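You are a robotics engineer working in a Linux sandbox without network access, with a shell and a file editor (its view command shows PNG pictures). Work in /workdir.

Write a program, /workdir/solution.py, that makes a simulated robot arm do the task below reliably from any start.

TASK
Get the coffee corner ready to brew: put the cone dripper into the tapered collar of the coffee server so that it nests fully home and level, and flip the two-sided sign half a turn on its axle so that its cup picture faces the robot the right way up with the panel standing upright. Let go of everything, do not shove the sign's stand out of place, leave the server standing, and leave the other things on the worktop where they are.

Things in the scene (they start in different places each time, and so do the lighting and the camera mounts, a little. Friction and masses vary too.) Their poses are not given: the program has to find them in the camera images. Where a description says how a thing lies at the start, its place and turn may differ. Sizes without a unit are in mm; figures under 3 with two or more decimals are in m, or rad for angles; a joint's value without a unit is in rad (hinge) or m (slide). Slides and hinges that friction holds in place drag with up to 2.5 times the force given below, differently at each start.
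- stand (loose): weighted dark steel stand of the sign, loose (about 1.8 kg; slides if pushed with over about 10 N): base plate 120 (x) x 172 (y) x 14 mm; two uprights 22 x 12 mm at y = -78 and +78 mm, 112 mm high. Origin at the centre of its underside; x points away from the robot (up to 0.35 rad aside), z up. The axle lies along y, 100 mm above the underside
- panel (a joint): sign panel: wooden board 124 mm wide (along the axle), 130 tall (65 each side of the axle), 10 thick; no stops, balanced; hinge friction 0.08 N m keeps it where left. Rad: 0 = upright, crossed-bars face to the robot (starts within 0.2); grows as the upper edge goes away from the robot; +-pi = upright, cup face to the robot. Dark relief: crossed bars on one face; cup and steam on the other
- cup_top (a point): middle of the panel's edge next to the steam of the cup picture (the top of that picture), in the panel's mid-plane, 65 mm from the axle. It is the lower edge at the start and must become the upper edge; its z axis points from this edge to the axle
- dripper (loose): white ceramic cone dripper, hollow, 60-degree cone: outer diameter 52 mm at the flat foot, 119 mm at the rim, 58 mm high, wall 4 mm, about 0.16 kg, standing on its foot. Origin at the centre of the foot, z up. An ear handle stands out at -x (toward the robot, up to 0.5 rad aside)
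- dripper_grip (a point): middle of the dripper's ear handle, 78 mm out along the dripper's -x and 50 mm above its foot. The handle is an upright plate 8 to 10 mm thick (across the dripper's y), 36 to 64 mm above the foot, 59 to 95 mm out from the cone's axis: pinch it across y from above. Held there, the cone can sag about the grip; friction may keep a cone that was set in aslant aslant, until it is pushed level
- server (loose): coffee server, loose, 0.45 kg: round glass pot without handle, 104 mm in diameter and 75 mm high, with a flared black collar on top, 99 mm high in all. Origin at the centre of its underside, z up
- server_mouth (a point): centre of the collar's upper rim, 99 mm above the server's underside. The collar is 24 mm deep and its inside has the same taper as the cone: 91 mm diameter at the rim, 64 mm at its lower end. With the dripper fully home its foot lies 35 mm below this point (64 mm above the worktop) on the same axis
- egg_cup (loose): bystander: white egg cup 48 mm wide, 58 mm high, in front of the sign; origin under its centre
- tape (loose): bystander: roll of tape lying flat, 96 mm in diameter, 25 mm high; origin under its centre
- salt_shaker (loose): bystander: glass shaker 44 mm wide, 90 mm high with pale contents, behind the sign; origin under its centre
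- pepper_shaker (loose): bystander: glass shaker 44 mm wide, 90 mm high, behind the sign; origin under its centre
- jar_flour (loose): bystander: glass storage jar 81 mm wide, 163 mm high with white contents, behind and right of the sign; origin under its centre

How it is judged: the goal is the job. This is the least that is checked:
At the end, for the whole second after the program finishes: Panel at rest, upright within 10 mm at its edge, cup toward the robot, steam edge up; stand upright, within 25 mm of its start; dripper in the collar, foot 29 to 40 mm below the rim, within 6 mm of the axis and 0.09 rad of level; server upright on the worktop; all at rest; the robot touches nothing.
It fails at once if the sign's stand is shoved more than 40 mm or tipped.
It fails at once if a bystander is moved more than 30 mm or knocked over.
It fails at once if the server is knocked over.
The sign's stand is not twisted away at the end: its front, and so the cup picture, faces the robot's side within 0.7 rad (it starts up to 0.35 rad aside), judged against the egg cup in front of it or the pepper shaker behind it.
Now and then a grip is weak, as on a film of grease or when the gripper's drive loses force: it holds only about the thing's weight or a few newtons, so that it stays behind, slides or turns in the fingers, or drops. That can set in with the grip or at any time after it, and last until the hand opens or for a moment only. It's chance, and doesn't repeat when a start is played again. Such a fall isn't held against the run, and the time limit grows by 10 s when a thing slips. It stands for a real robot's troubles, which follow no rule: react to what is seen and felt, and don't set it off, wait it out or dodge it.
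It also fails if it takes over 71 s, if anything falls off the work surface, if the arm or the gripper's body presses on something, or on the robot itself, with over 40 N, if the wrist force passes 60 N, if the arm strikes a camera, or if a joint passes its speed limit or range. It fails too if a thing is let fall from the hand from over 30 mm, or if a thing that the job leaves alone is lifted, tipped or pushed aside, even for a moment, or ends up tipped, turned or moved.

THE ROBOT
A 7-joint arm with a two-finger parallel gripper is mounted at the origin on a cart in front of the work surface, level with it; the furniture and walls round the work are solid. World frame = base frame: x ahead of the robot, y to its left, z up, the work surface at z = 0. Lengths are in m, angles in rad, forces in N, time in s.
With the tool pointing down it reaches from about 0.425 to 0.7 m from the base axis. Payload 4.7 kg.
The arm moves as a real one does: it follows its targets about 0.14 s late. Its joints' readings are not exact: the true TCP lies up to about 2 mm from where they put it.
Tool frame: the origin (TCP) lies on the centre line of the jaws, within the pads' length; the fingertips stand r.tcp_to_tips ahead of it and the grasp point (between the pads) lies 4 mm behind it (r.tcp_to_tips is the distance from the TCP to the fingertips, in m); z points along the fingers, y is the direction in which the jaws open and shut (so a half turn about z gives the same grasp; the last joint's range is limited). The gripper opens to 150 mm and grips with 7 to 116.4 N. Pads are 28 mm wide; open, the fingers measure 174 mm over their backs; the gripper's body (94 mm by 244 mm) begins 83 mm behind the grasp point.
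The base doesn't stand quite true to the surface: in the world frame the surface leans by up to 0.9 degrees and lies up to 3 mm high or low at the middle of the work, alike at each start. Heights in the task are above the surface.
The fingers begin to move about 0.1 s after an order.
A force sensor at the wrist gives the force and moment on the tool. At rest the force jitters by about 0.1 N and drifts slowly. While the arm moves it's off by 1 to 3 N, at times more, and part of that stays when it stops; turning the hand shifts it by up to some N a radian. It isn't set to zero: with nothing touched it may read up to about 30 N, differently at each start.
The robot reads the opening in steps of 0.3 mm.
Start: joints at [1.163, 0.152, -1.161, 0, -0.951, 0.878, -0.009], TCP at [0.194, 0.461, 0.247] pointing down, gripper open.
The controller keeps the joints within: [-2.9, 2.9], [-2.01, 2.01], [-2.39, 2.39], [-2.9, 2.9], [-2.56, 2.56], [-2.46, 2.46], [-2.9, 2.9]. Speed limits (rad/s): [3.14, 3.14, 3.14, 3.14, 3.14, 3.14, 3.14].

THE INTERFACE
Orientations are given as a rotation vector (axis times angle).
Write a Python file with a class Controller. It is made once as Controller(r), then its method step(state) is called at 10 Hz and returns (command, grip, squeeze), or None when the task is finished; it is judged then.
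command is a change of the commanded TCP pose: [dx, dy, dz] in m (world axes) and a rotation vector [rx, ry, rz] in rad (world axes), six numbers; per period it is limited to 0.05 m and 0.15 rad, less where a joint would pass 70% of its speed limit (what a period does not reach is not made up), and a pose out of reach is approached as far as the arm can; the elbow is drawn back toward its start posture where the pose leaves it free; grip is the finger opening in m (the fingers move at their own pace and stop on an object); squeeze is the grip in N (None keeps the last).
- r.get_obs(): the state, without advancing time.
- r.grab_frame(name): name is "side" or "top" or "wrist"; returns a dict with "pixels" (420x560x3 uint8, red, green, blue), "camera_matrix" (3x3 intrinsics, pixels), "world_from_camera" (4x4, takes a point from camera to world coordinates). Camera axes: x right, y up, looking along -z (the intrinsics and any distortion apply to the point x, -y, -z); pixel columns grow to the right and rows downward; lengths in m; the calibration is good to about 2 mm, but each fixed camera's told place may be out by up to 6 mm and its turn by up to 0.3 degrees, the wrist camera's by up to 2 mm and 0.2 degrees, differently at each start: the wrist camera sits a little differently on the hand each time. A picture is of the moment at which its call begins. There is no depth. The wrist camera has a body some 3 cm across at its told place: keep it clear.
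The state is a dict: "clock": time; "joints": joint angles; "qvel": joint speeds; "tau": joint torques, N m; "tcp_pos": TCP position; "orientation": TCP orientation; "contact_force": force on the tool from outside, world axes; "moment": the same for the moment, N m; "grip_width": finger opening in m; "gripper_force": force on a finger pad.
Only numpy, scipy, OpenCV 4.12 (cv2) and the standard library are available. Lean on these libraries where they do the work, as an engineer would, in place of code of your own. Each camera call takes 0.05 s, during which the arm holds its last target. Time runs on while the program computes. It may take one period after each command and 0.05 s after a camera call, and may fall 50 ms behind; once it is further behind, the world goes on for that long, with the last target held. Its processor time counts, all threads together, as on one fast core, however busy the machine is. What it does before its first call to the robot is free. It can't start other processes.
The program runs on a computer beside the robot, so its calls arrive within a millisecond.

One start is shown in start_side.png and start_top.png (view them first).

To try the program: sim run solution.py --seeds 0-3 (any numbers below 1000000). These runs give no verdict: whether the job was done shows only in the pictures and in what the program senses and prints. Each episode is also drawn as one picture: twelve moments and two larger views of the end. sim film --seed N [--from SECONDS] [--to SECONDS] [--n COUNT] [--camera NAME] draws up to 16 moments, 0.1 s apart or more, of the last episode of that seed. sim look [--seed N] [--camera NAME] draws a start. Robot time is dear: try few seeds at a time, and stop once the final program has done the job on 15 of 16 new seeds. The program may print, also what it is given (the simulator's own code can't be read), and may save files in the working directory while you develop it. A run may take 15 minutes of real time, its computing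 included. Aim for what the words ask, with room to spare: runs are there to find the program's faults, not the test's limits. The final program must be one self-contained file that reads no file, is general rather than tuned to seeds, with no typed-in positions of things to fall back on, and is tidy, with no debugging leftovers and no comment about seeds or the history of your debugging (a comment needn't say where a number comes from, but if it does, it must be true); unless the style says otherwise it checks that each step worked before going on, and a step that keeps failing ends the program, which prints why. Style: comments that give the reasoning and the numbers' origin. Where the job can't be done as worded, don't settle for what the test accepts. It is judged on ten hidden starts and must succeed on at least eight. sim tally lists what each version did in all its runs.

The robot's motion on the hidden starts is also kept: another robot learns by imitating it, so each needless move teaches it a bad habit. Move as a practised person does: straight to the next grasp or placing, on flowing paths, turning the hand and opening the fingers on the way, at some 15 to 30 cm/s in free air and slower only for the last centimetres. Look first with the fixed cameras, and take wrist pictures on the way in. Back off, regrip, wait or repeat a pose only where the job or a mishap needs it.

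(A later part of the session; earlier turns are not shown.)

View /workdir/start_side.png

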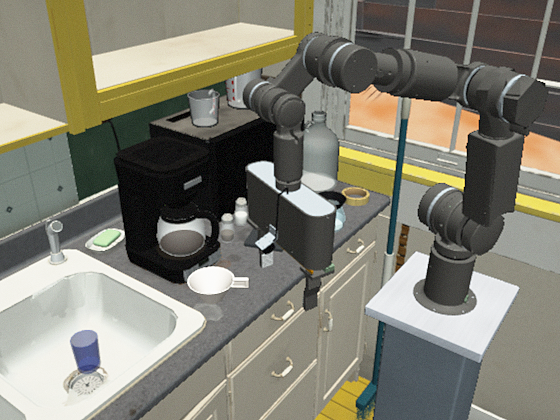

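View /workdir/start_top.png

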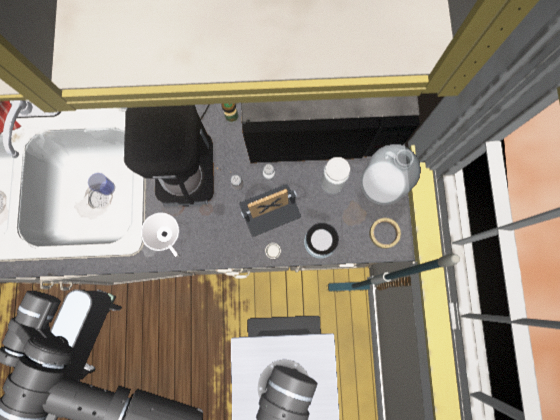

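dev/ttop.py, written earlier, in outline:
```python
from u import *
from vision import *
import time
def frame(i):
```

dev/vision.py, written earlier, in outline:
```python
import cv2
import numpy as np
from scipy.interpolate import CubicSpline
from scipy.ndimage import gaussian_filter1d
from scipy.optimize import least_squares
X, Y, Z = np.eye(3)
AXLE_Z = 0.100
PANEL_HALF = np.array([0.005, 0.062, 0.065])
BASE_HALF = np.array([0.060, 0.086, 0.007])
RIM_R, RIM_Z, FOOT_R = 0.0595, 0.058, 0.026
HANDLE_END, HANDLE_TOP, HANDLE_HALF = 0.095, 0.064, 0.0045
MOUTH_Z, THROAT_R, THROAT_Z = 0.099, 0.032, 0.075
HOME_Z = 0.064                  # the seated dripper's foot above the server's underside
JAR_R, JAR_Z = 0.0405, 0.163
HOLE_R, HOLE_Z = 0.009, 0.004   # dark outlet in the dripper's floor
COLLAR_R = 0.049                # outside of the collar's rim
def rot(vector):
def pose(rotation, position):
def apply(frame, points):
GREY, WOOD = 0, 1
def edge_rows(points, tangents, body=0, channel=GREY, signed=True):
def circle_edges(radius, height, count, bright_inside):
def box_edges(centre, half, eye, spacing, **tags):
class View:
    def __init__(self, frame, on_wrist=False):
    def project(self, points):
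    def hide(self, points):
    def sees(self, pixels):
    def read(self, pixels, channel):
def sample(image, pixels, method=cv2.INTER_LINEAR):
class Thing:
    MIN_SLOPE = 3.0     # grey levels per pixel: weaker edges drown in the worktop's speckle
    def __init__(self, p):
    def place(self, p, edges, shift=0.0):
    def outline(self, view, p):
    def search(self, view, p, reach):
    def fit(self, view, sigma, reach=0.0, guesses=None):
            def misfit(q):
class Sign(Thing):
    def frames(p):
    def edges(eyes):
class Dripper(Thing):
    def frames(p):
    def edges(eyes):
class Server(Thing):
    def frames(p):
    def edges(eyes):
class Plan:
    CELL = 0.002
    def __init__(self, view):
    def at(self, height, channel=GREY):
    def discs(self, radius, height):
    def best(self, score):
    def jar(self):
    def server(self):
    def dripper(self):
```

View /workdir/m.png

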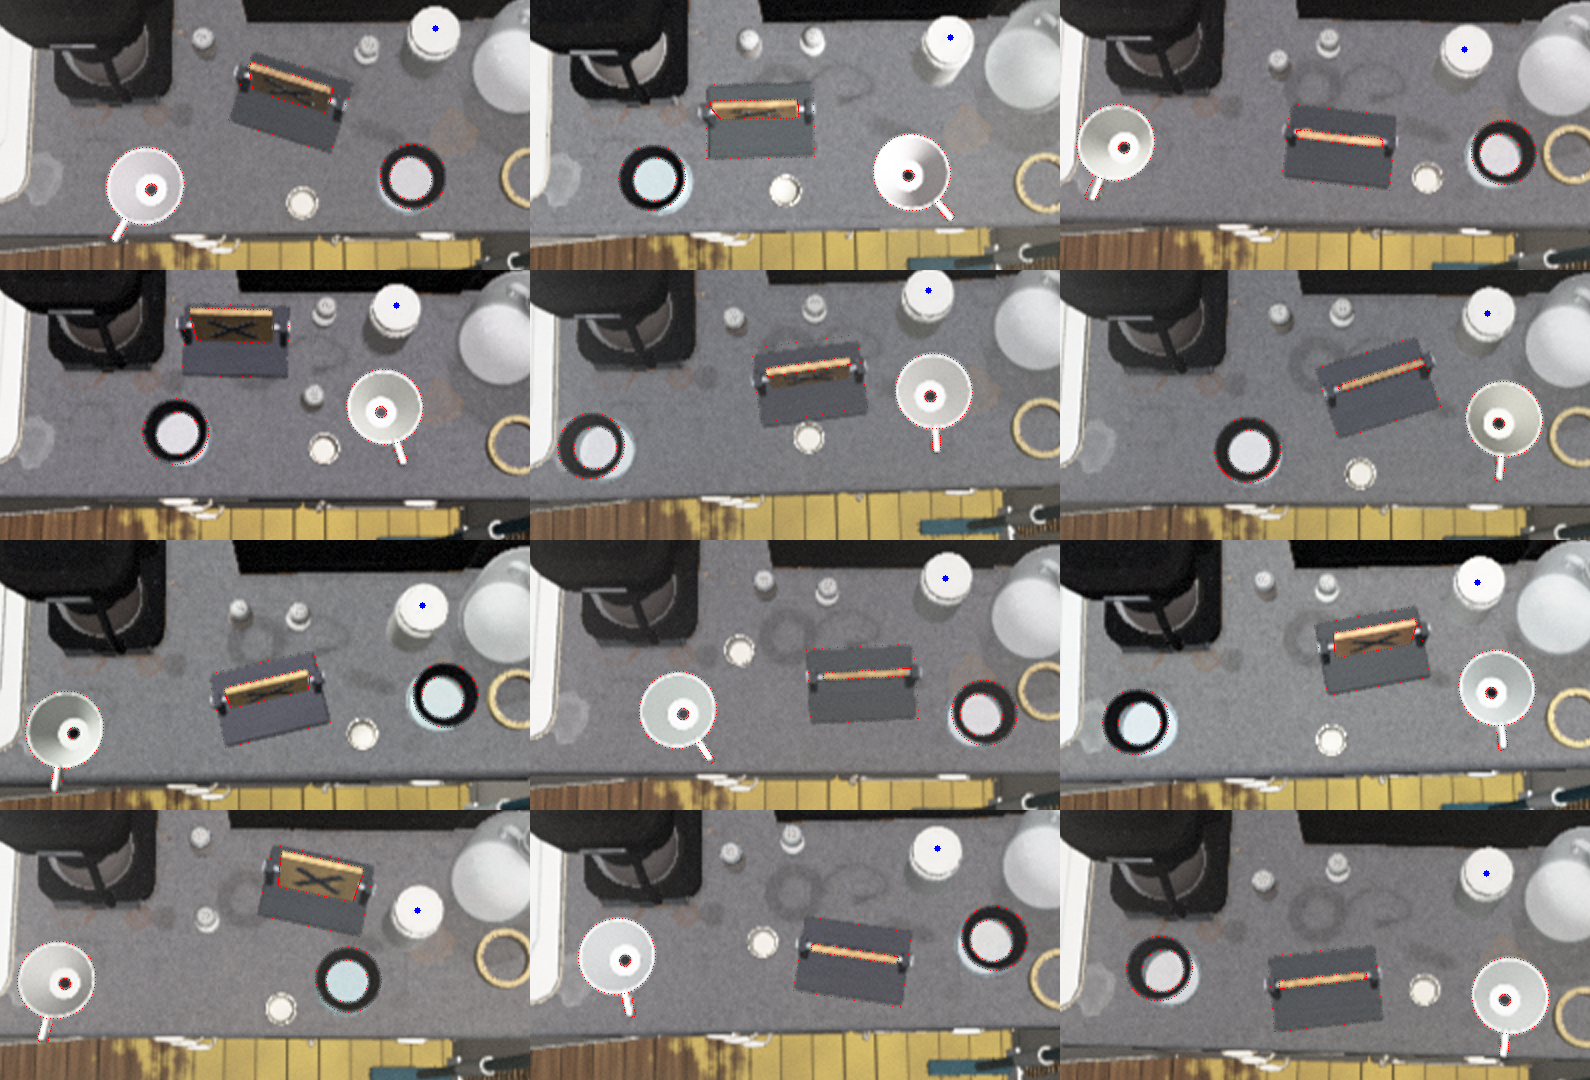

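```bash
cd /workdir/dev; cat > tw.py <<'E'
from ttop import *
import vision
P=Plan(View(ref));th=[P.sign(),P.dripper(),P.server()];p0=[t.p.copy() for t in th];print(p0)
sg=[[.01,.01,.005,.05,.1],[.01,.01,.005,.05,.02,.02],[.01,.01,.005]]
w=[f for f in fr if f[0]=='wrist'];ims={}
for t,p,s in zip(th,p0,sg):
  for i,f in enumerate(w):
    v=View(f[2],True);t.p=p.copy();n=len(t.outline(v,p)[0])
    if n<60: continue
    t0=time.time();ok=t.fit(v,s,.016);print(type(t).__name__,i,n,ok,round(t.support,2),t.p,'%.3f'%(time.time()-t0))
    ims[type(t).__name__[:2],i]=draw(f[2],v,[t])[:560]
cv2.imwrite('../m.png',np.vstack([np.hstack([ims['Si',16][:,150:950],ims['Si',21][:,150:950]]),np.hstack([ims['Dr',11][:,:800],ims['Se',27][:,320:]])]))
s=[f for f in fr if f[0]=='side'][0][2]
a=cv2.resize(s['pixels'][60:330,100:420,::-1],None,fx=3,fy=3,interpolation=2);b=cv2.resize(ref['pixels'][60:330,120:480,::-1],None,fx=3,fy=3,interpolation=2)
cv2.imwrite('../m2.png',(255*(np.hstack([a,b])/255)**.55).astype(np.uint8))
E
python3 tw.py
```

View /workdir/m.png

View /workdir/m2.png

```text
[array([ 0.5748,  0.0223, -0.0002, -0.3484, -0.113 ]), array([ 0.4795,  0.2111,  0.0001, -0.2055, -0.0035,  0.0053]), array([ 0.47  , -0.2279, -0.0001])]
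Sign 9 61 True 0.94 [ 0.5711  0.0188 -0.009  -0.3318 -0.1093] 0.024
Sign 10 96 True 0.85 [ 0.5703  0.0208 -0.0082 -0.3338 -0.1082] 0.026
Sign 11 118 True 0.87 [ 0.5698  0.023  -0.0066 -0.3326 -0.1134] 0.024
Sign 12 106 True 0.9 [ 0.5696  0.0235 -0.0068 -0.332  -0.1137] 0.023
Sign 13 103 True 0.9 [ 0.5697  0.0237 -0.0074 -0.3342 -0.116 ] 0.025
Sign 14 103 True 0.9 [ 0.5697  0.0237 -0.0076 -0.3335 -0.1164] 0.025
Sign 15 150 True 0.89 [ 0.5696  0.0231 -0.0094 -0.3325 -0.1197] 0.027
Sign 16 126 True 0.93 [ 0.5691  0.0228 -0.0104 -0.3342 -0.1222] 0.024
Sign 21 105 True 0.92 [ 0.5683  0.0239 -0.0061 -0.337  -0.1208] 0.025
Sign 22 108 True 0.85 [ 0.5687  0.0257 -0.004  -0.3401 -0.1196] 0.026
Dripper 3 91 True 0.86 [ 0.4748  0.2067 -0.0081 -0.1785 -0.0042 -0.0138] 0.026
Dripper 4 119 True 0.97 [ 0.4737  0.2077 -0.0084 -0.1746 -0.0031 -0.0151] 0.027
Dripper 5 113 True 0.99 [ 0.4728  0.209  -0.0076 -0.1779 -0.002  -0.0113] 0.024
Dripper 6 100 True 0.99 [ 0.4726  0.2096 -0.0072 -0.1836 -0.0011 -0.0038] 0.023
Dripper 7 100 True 0.99 [ 0.4726  0.2097 -0.007  -0.1832 -0.0019 -0.0041] 0.024
Dripper 8 98 True 0.99 [ 0.4727  0.2098 -0.0071 -0.185  -0.0031 -0.002 ] 0.026
Dripper 9 90 True 1.0 [ 0.4725  0.2102 -0.0072 -0.2056 -0.0039 -0.001 ] 0.026
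Dripper 10 105 True 0.99 [ 0.472   0.2113 -0.0075 -0.1803 -0.0016  0.0022] 0.024
Dripper 11 119 True 0.97 [ 0.4716  0.2128 -0.0074 -0.1769  0.0002  0.0064] 0.028
Dripper 12 119 True 0.97 [ 0.4712  0.2139 -0.0075 -0.1774  0.0039  0.0103] 0.027
Dripper 13 119 True 0.9 [ 0.4712  0.2141 -0.0074 -0.1749  0.0025  0.0093] 0.026
Dripper 14 119 True 0.91 [ 0.4711  0.214  -0.0071 -0.1757  0.0036  0.0089] 0.026
Dripper 15 119 True 0.98 [ 0.471   0.2141 -0.0074 -0.1781  0.0007  0.0129] 0.026
Dripper 16 112 True 0.96 [ 0.4705  0.2134 -0.0069 -0.1803  0.0005  0.0113] 0.026
Dripper 20 80 True 1.0 [ 0.47    0.2131 -0.0061 -0.2053  0.0048  0.0037] 0.022
Dripper 21 104 True 0.88 [ 0.4703  0.215  -0.0065 -0.1713  0.0018  0.0101] 0.027
Server 22 88 True 0.94 [ 0.4652 -0.2275 -0.0032] 0.015
Server 23 86 True 0.99 [ 0.4652 -0.2272 -0.0034] 0.015
Server 24 92 True 0.91 [ 0.4653 -0.2273 -0.004 ] 0.015
Server 25 91 True 0.9 [ 0.4653 -0.2273 -0.0039] 0.014
Server 26 92 True 0.9 [ 0.4654 -0.2274 -0.0035] 0.015
Server 27 90 True 0.72 [ 0.4655 -0.2274 -0.003 ] 0.015
Server 28 89 True 0.73 [ 0.4655 -0.2274 -0.0029] 0.013
Server 29 92 True 0.72 [ 0.4656 -0.2274 -0.003 ] 0.014
Server 30 108 True 0.77 [ 0.4656 -0.2274 -0.0032] 0.014
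Server 31 81 True 0.74 [ 0.4658 -0.2273 -0.0034] 0.012
```

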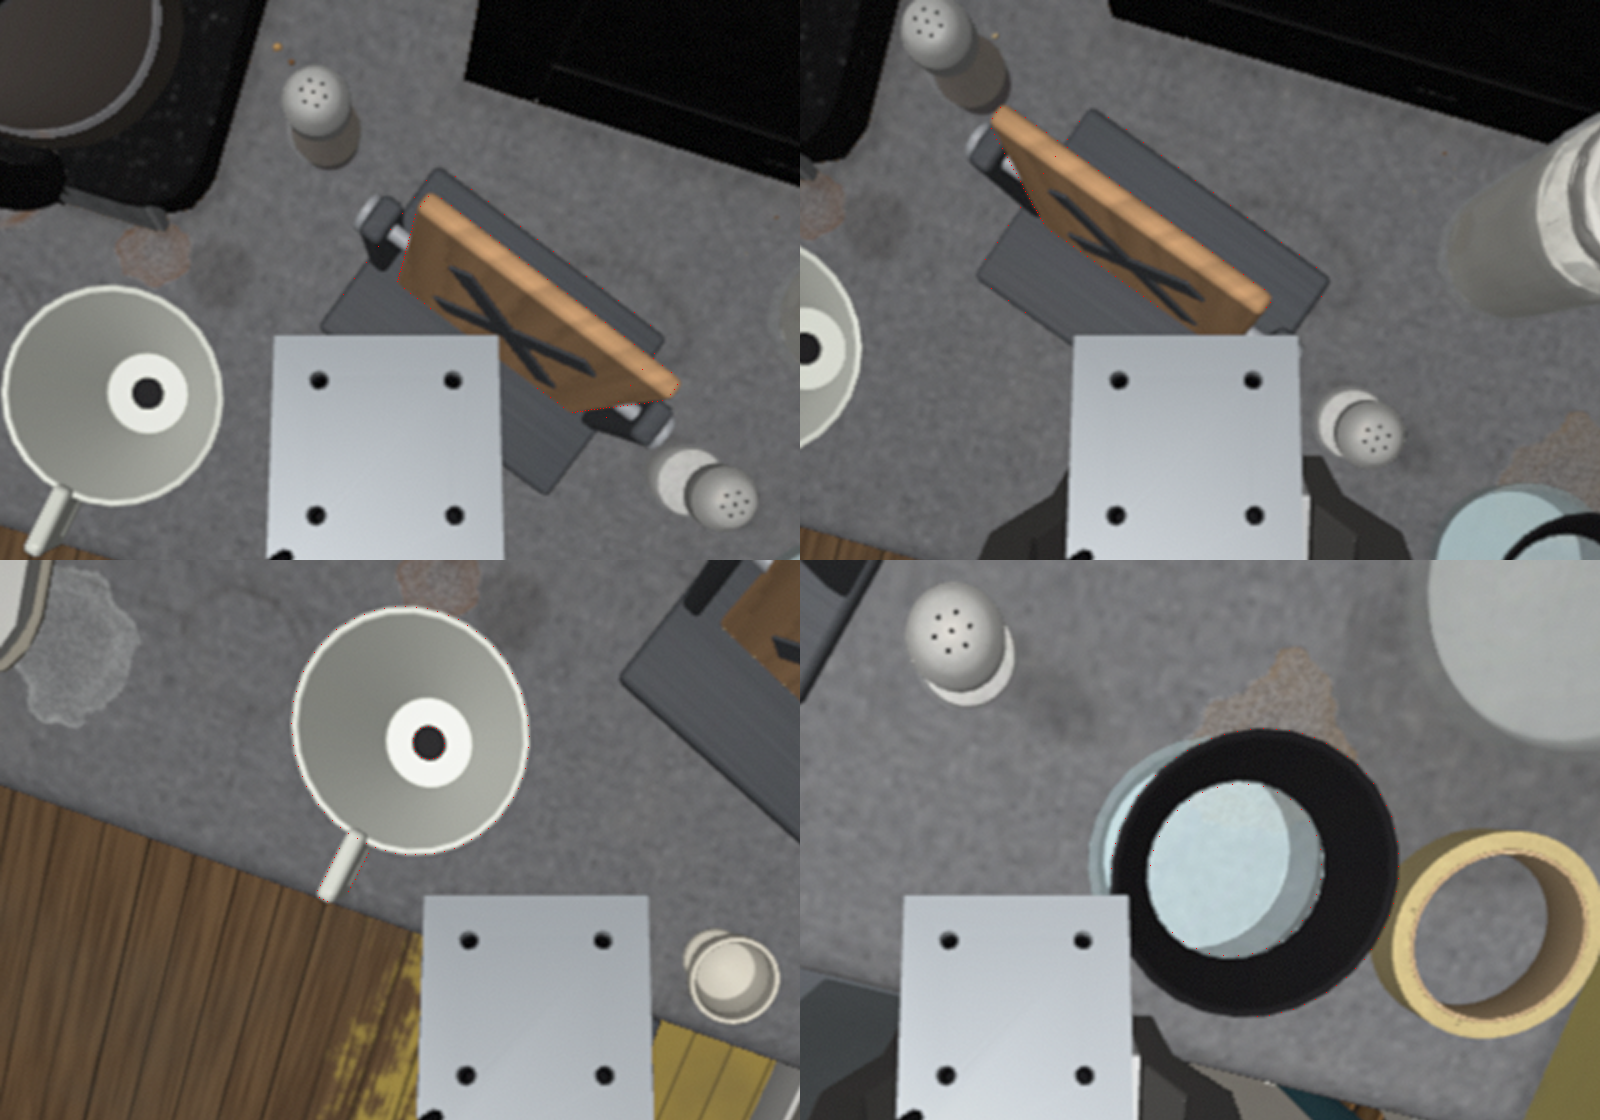

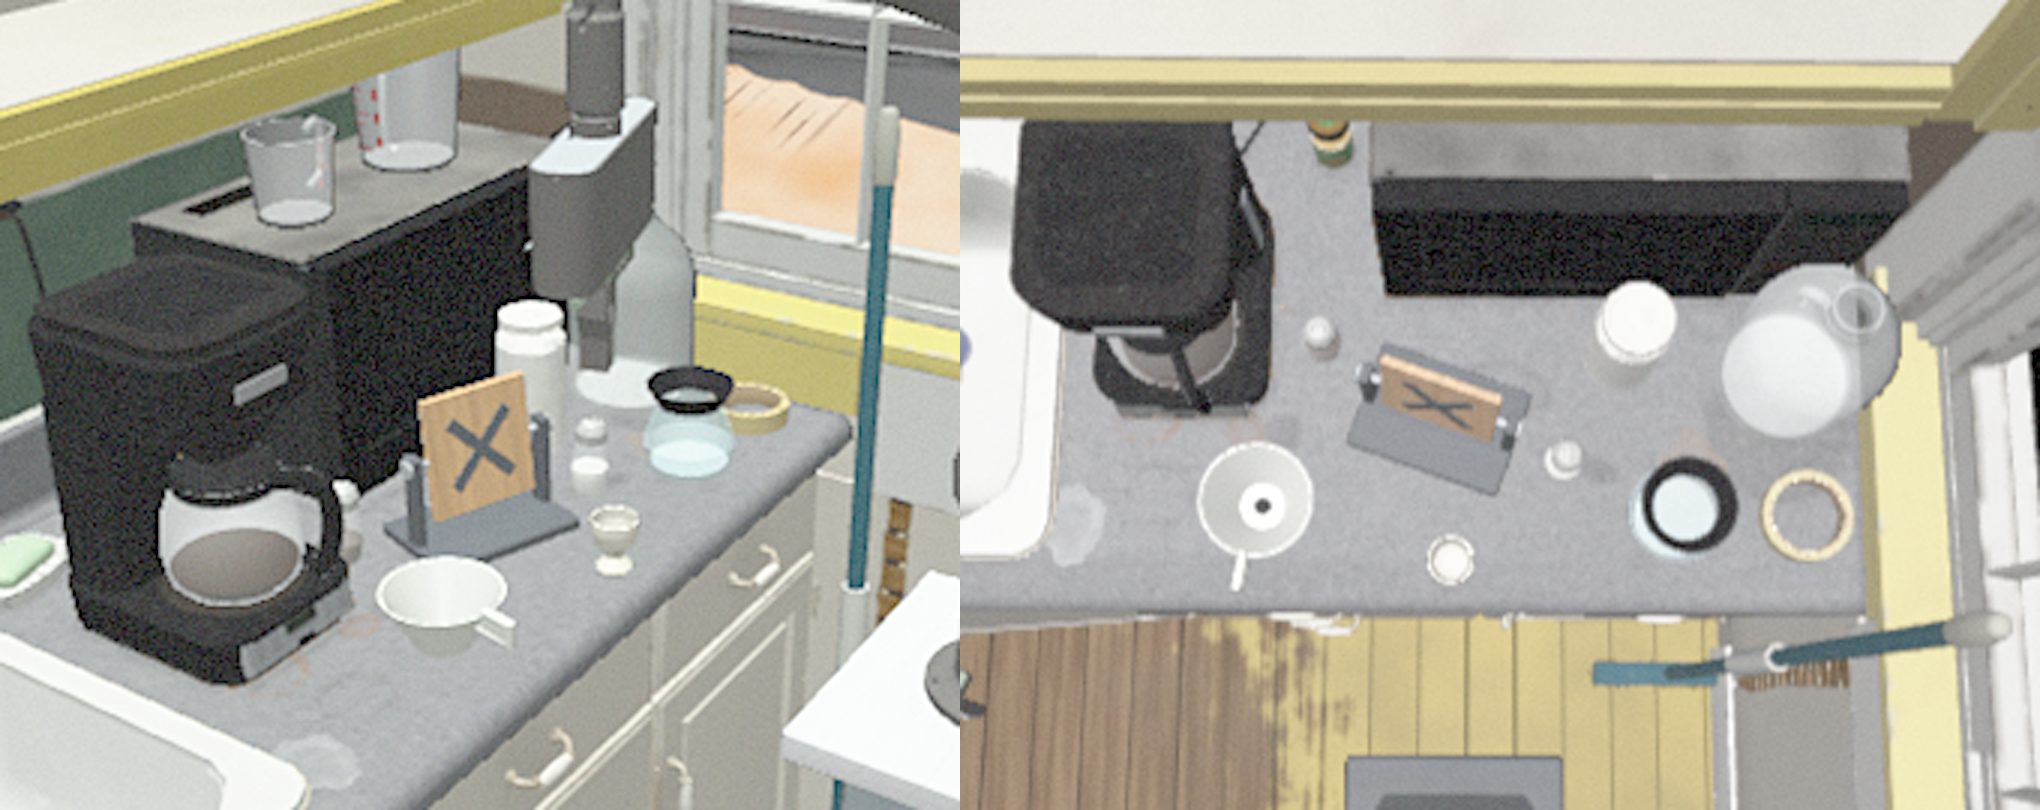

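```bash
cd /workdir/dev; cat > cal.py <<'E'
from ttop import *
w=[f for f in fr if f[0]=='wrist']
C={'rim':([.472,.2113,.0505],.0595,1,range(3,23)),'hole':([.472,.2113,-.0035],.009,0,range(3,23)),'floor':([.472,.2113,-.0035],.024,1,range(3,23)),'collar':([.4654,-.2274,.096],.049,0,range(22,33)),'throat':([.4654,-.2274,.072],.032,1,range(22,31))}
obs=[]
for k,(c,r,b,ids) in enumerate(C.values()):
  for i in ids:
    v=View(w[i][2],True);e=circle_edges(r,0,60,b);P=e[:,:3]+c;u=v.project(P);t=v.project(P+1e-4*e[:,3:6])-u;n=t[:,::-1]*[-1,1]/np.hypot(*t.T)[:,None]
    o=np.arange(-6,6.01,.125);s=-8*gaussian_filter1d(sample(v.channels[0],u[:,None]+o[:,None]*n[:,None]),5,order=1,mode='nearest')[:,16:-16]
    ok=v.sees(u)&(s.max(1)>5);obs.append((k,w[i][2],(u+n*o[16:-16][s.argmax(1)][:,None])[ok]))
def res(x,lens):
    out=[]
    for k,f,u in obs:
        c=x[4*k:4*k+4];d=np.c_[u,np.ones(len(u))]@np.linalg.inv(f['camera_matrix']).T
        d[:,:2]*=1-lens*x[-1]*(d[:,:2]**2).sum(1)[:,None]
        W=f['world_from_camera'];d=(d*[1,-1,-1])@W[:3,:3].T;p=W[:3,3]+d*((c[2]-W[2,3])/d[:,2])[:,None]
        out.append((np.hypot(*(p[:,:2]-c[:2]).T)-c[3])*1000)
    return np.concatenate(out)
for lens in (0,1):
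    r=least_squares(res,np.r_[np.concatenate([np.r_[c,r] for c,r,_,_ in C.values()]),0],args=(lens,),loss='soft_l1',f_scale=.3)
    print(list(C),r.x[:-1].reshape(-1,4),r.x[-1],np.median(abs(r.fun)),sep='\n')
s=[f for f in fr if f[0]=='side'][0][2]
S=lambda a,b:(s,((a-1)/3+100,(b-1)/3+60));T=lambda a,b:(ref,((a-961)/3+120,(b-1)/3+60))
print('broom',tri(S(889,115),T(2000,628)),tri(S(883,184),T(1948,635)),tri(S(857,586),T(1772,657)))
print('coffee top',[onz(*T(*u),.31) for u in((1230,270),(1200,315),(1060,322),(1013,280))],tri(S(305,295),T(1222,295)),tri(S(165,345),T(1030,305)))
print('coffee base',[onz(*T(*u),.03) for u in((1270,380),(1270,250),(1100,390),(1200,412))],onz(*T(1203,412),.15),tri(S(340,510),T(1203,412)))
print('micro',onz(*T(1388,294),0),onz(*T(1700,294),0),tri(S(305,267),T(1372,180)), onz(w[16][2],(308,40),0.0))
print('bottle',onz(*T(1785,375),0),onz(*T(1723,375),0),onz(*T(1785,437),0))
E
python3 cal.py
```

```text
['rim', 'hole', 'floor', 'collar', 'throat']
[[ 0.4716  0.2113  0.0564  0.0586]
 [ 0.4715  0.2111  0.0044  0.0094]
 [ 0.4715  0.211   0.0046  0.0242]
 [ 0.4655 -0.227   0.0968  0.0487]
 [ 0.4655 -0.2263  0.0752  0.0325]]
0.0
0.1812919746492173
['rim', 'hole', 'floor', 'collar', 'throat']
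[[ 0.4716  0.2112  0.0562  0.0586]
 [ 0.4714  0.2111  0.0042  0.0094]
 [ 0.4715  0.211   0.0044  0.0242]
 [ 0.4655 -0.227   0.0966  0.0487]
 [ 0.4655 -0.2263  0.0751  0.0326]]
0.0014378388506835933
0.18220679723179867
broom [ 0.3384 -0.4187  0.3576] [ 0.3347 -0.406   0.285 ] [ 0.3224 -0.3826 -0.2087]
coffee top [array([0.6424, 0.2008, 0.31  ]), array([0.6023, 0.2251, 0.31  ]), array([0.5956, 0.344 , 0.31  ]), array([0.6327, 0.3863, 0.31  ])] [0.6206 0.207  0.3024] [0.614  0.3731 0.3131]
coffee base [array([0.6114, 0.2028, 0.03  ]), array([0.7564, 0.2069, 0.03  ]), array([0.5998, 0.3834, 0.03  ]), array([0.5762, 0.2761, 0.03  ])] [0.5512 0.25   0.15  ] [0.5553 0.2541 0.123 ]
micro [0.7164 0.0794 0.    ] [ 0.7178 -0.2657  0.    ] [0.7397 0.0809 0.2651] [0.7068 0.0831 0.    ]
bottle [ 0.6262 -0.3558  0.    ] [ 0.6259 -0.2879  0.    ] [ 0.5571 -0.3528  0.    ]
```

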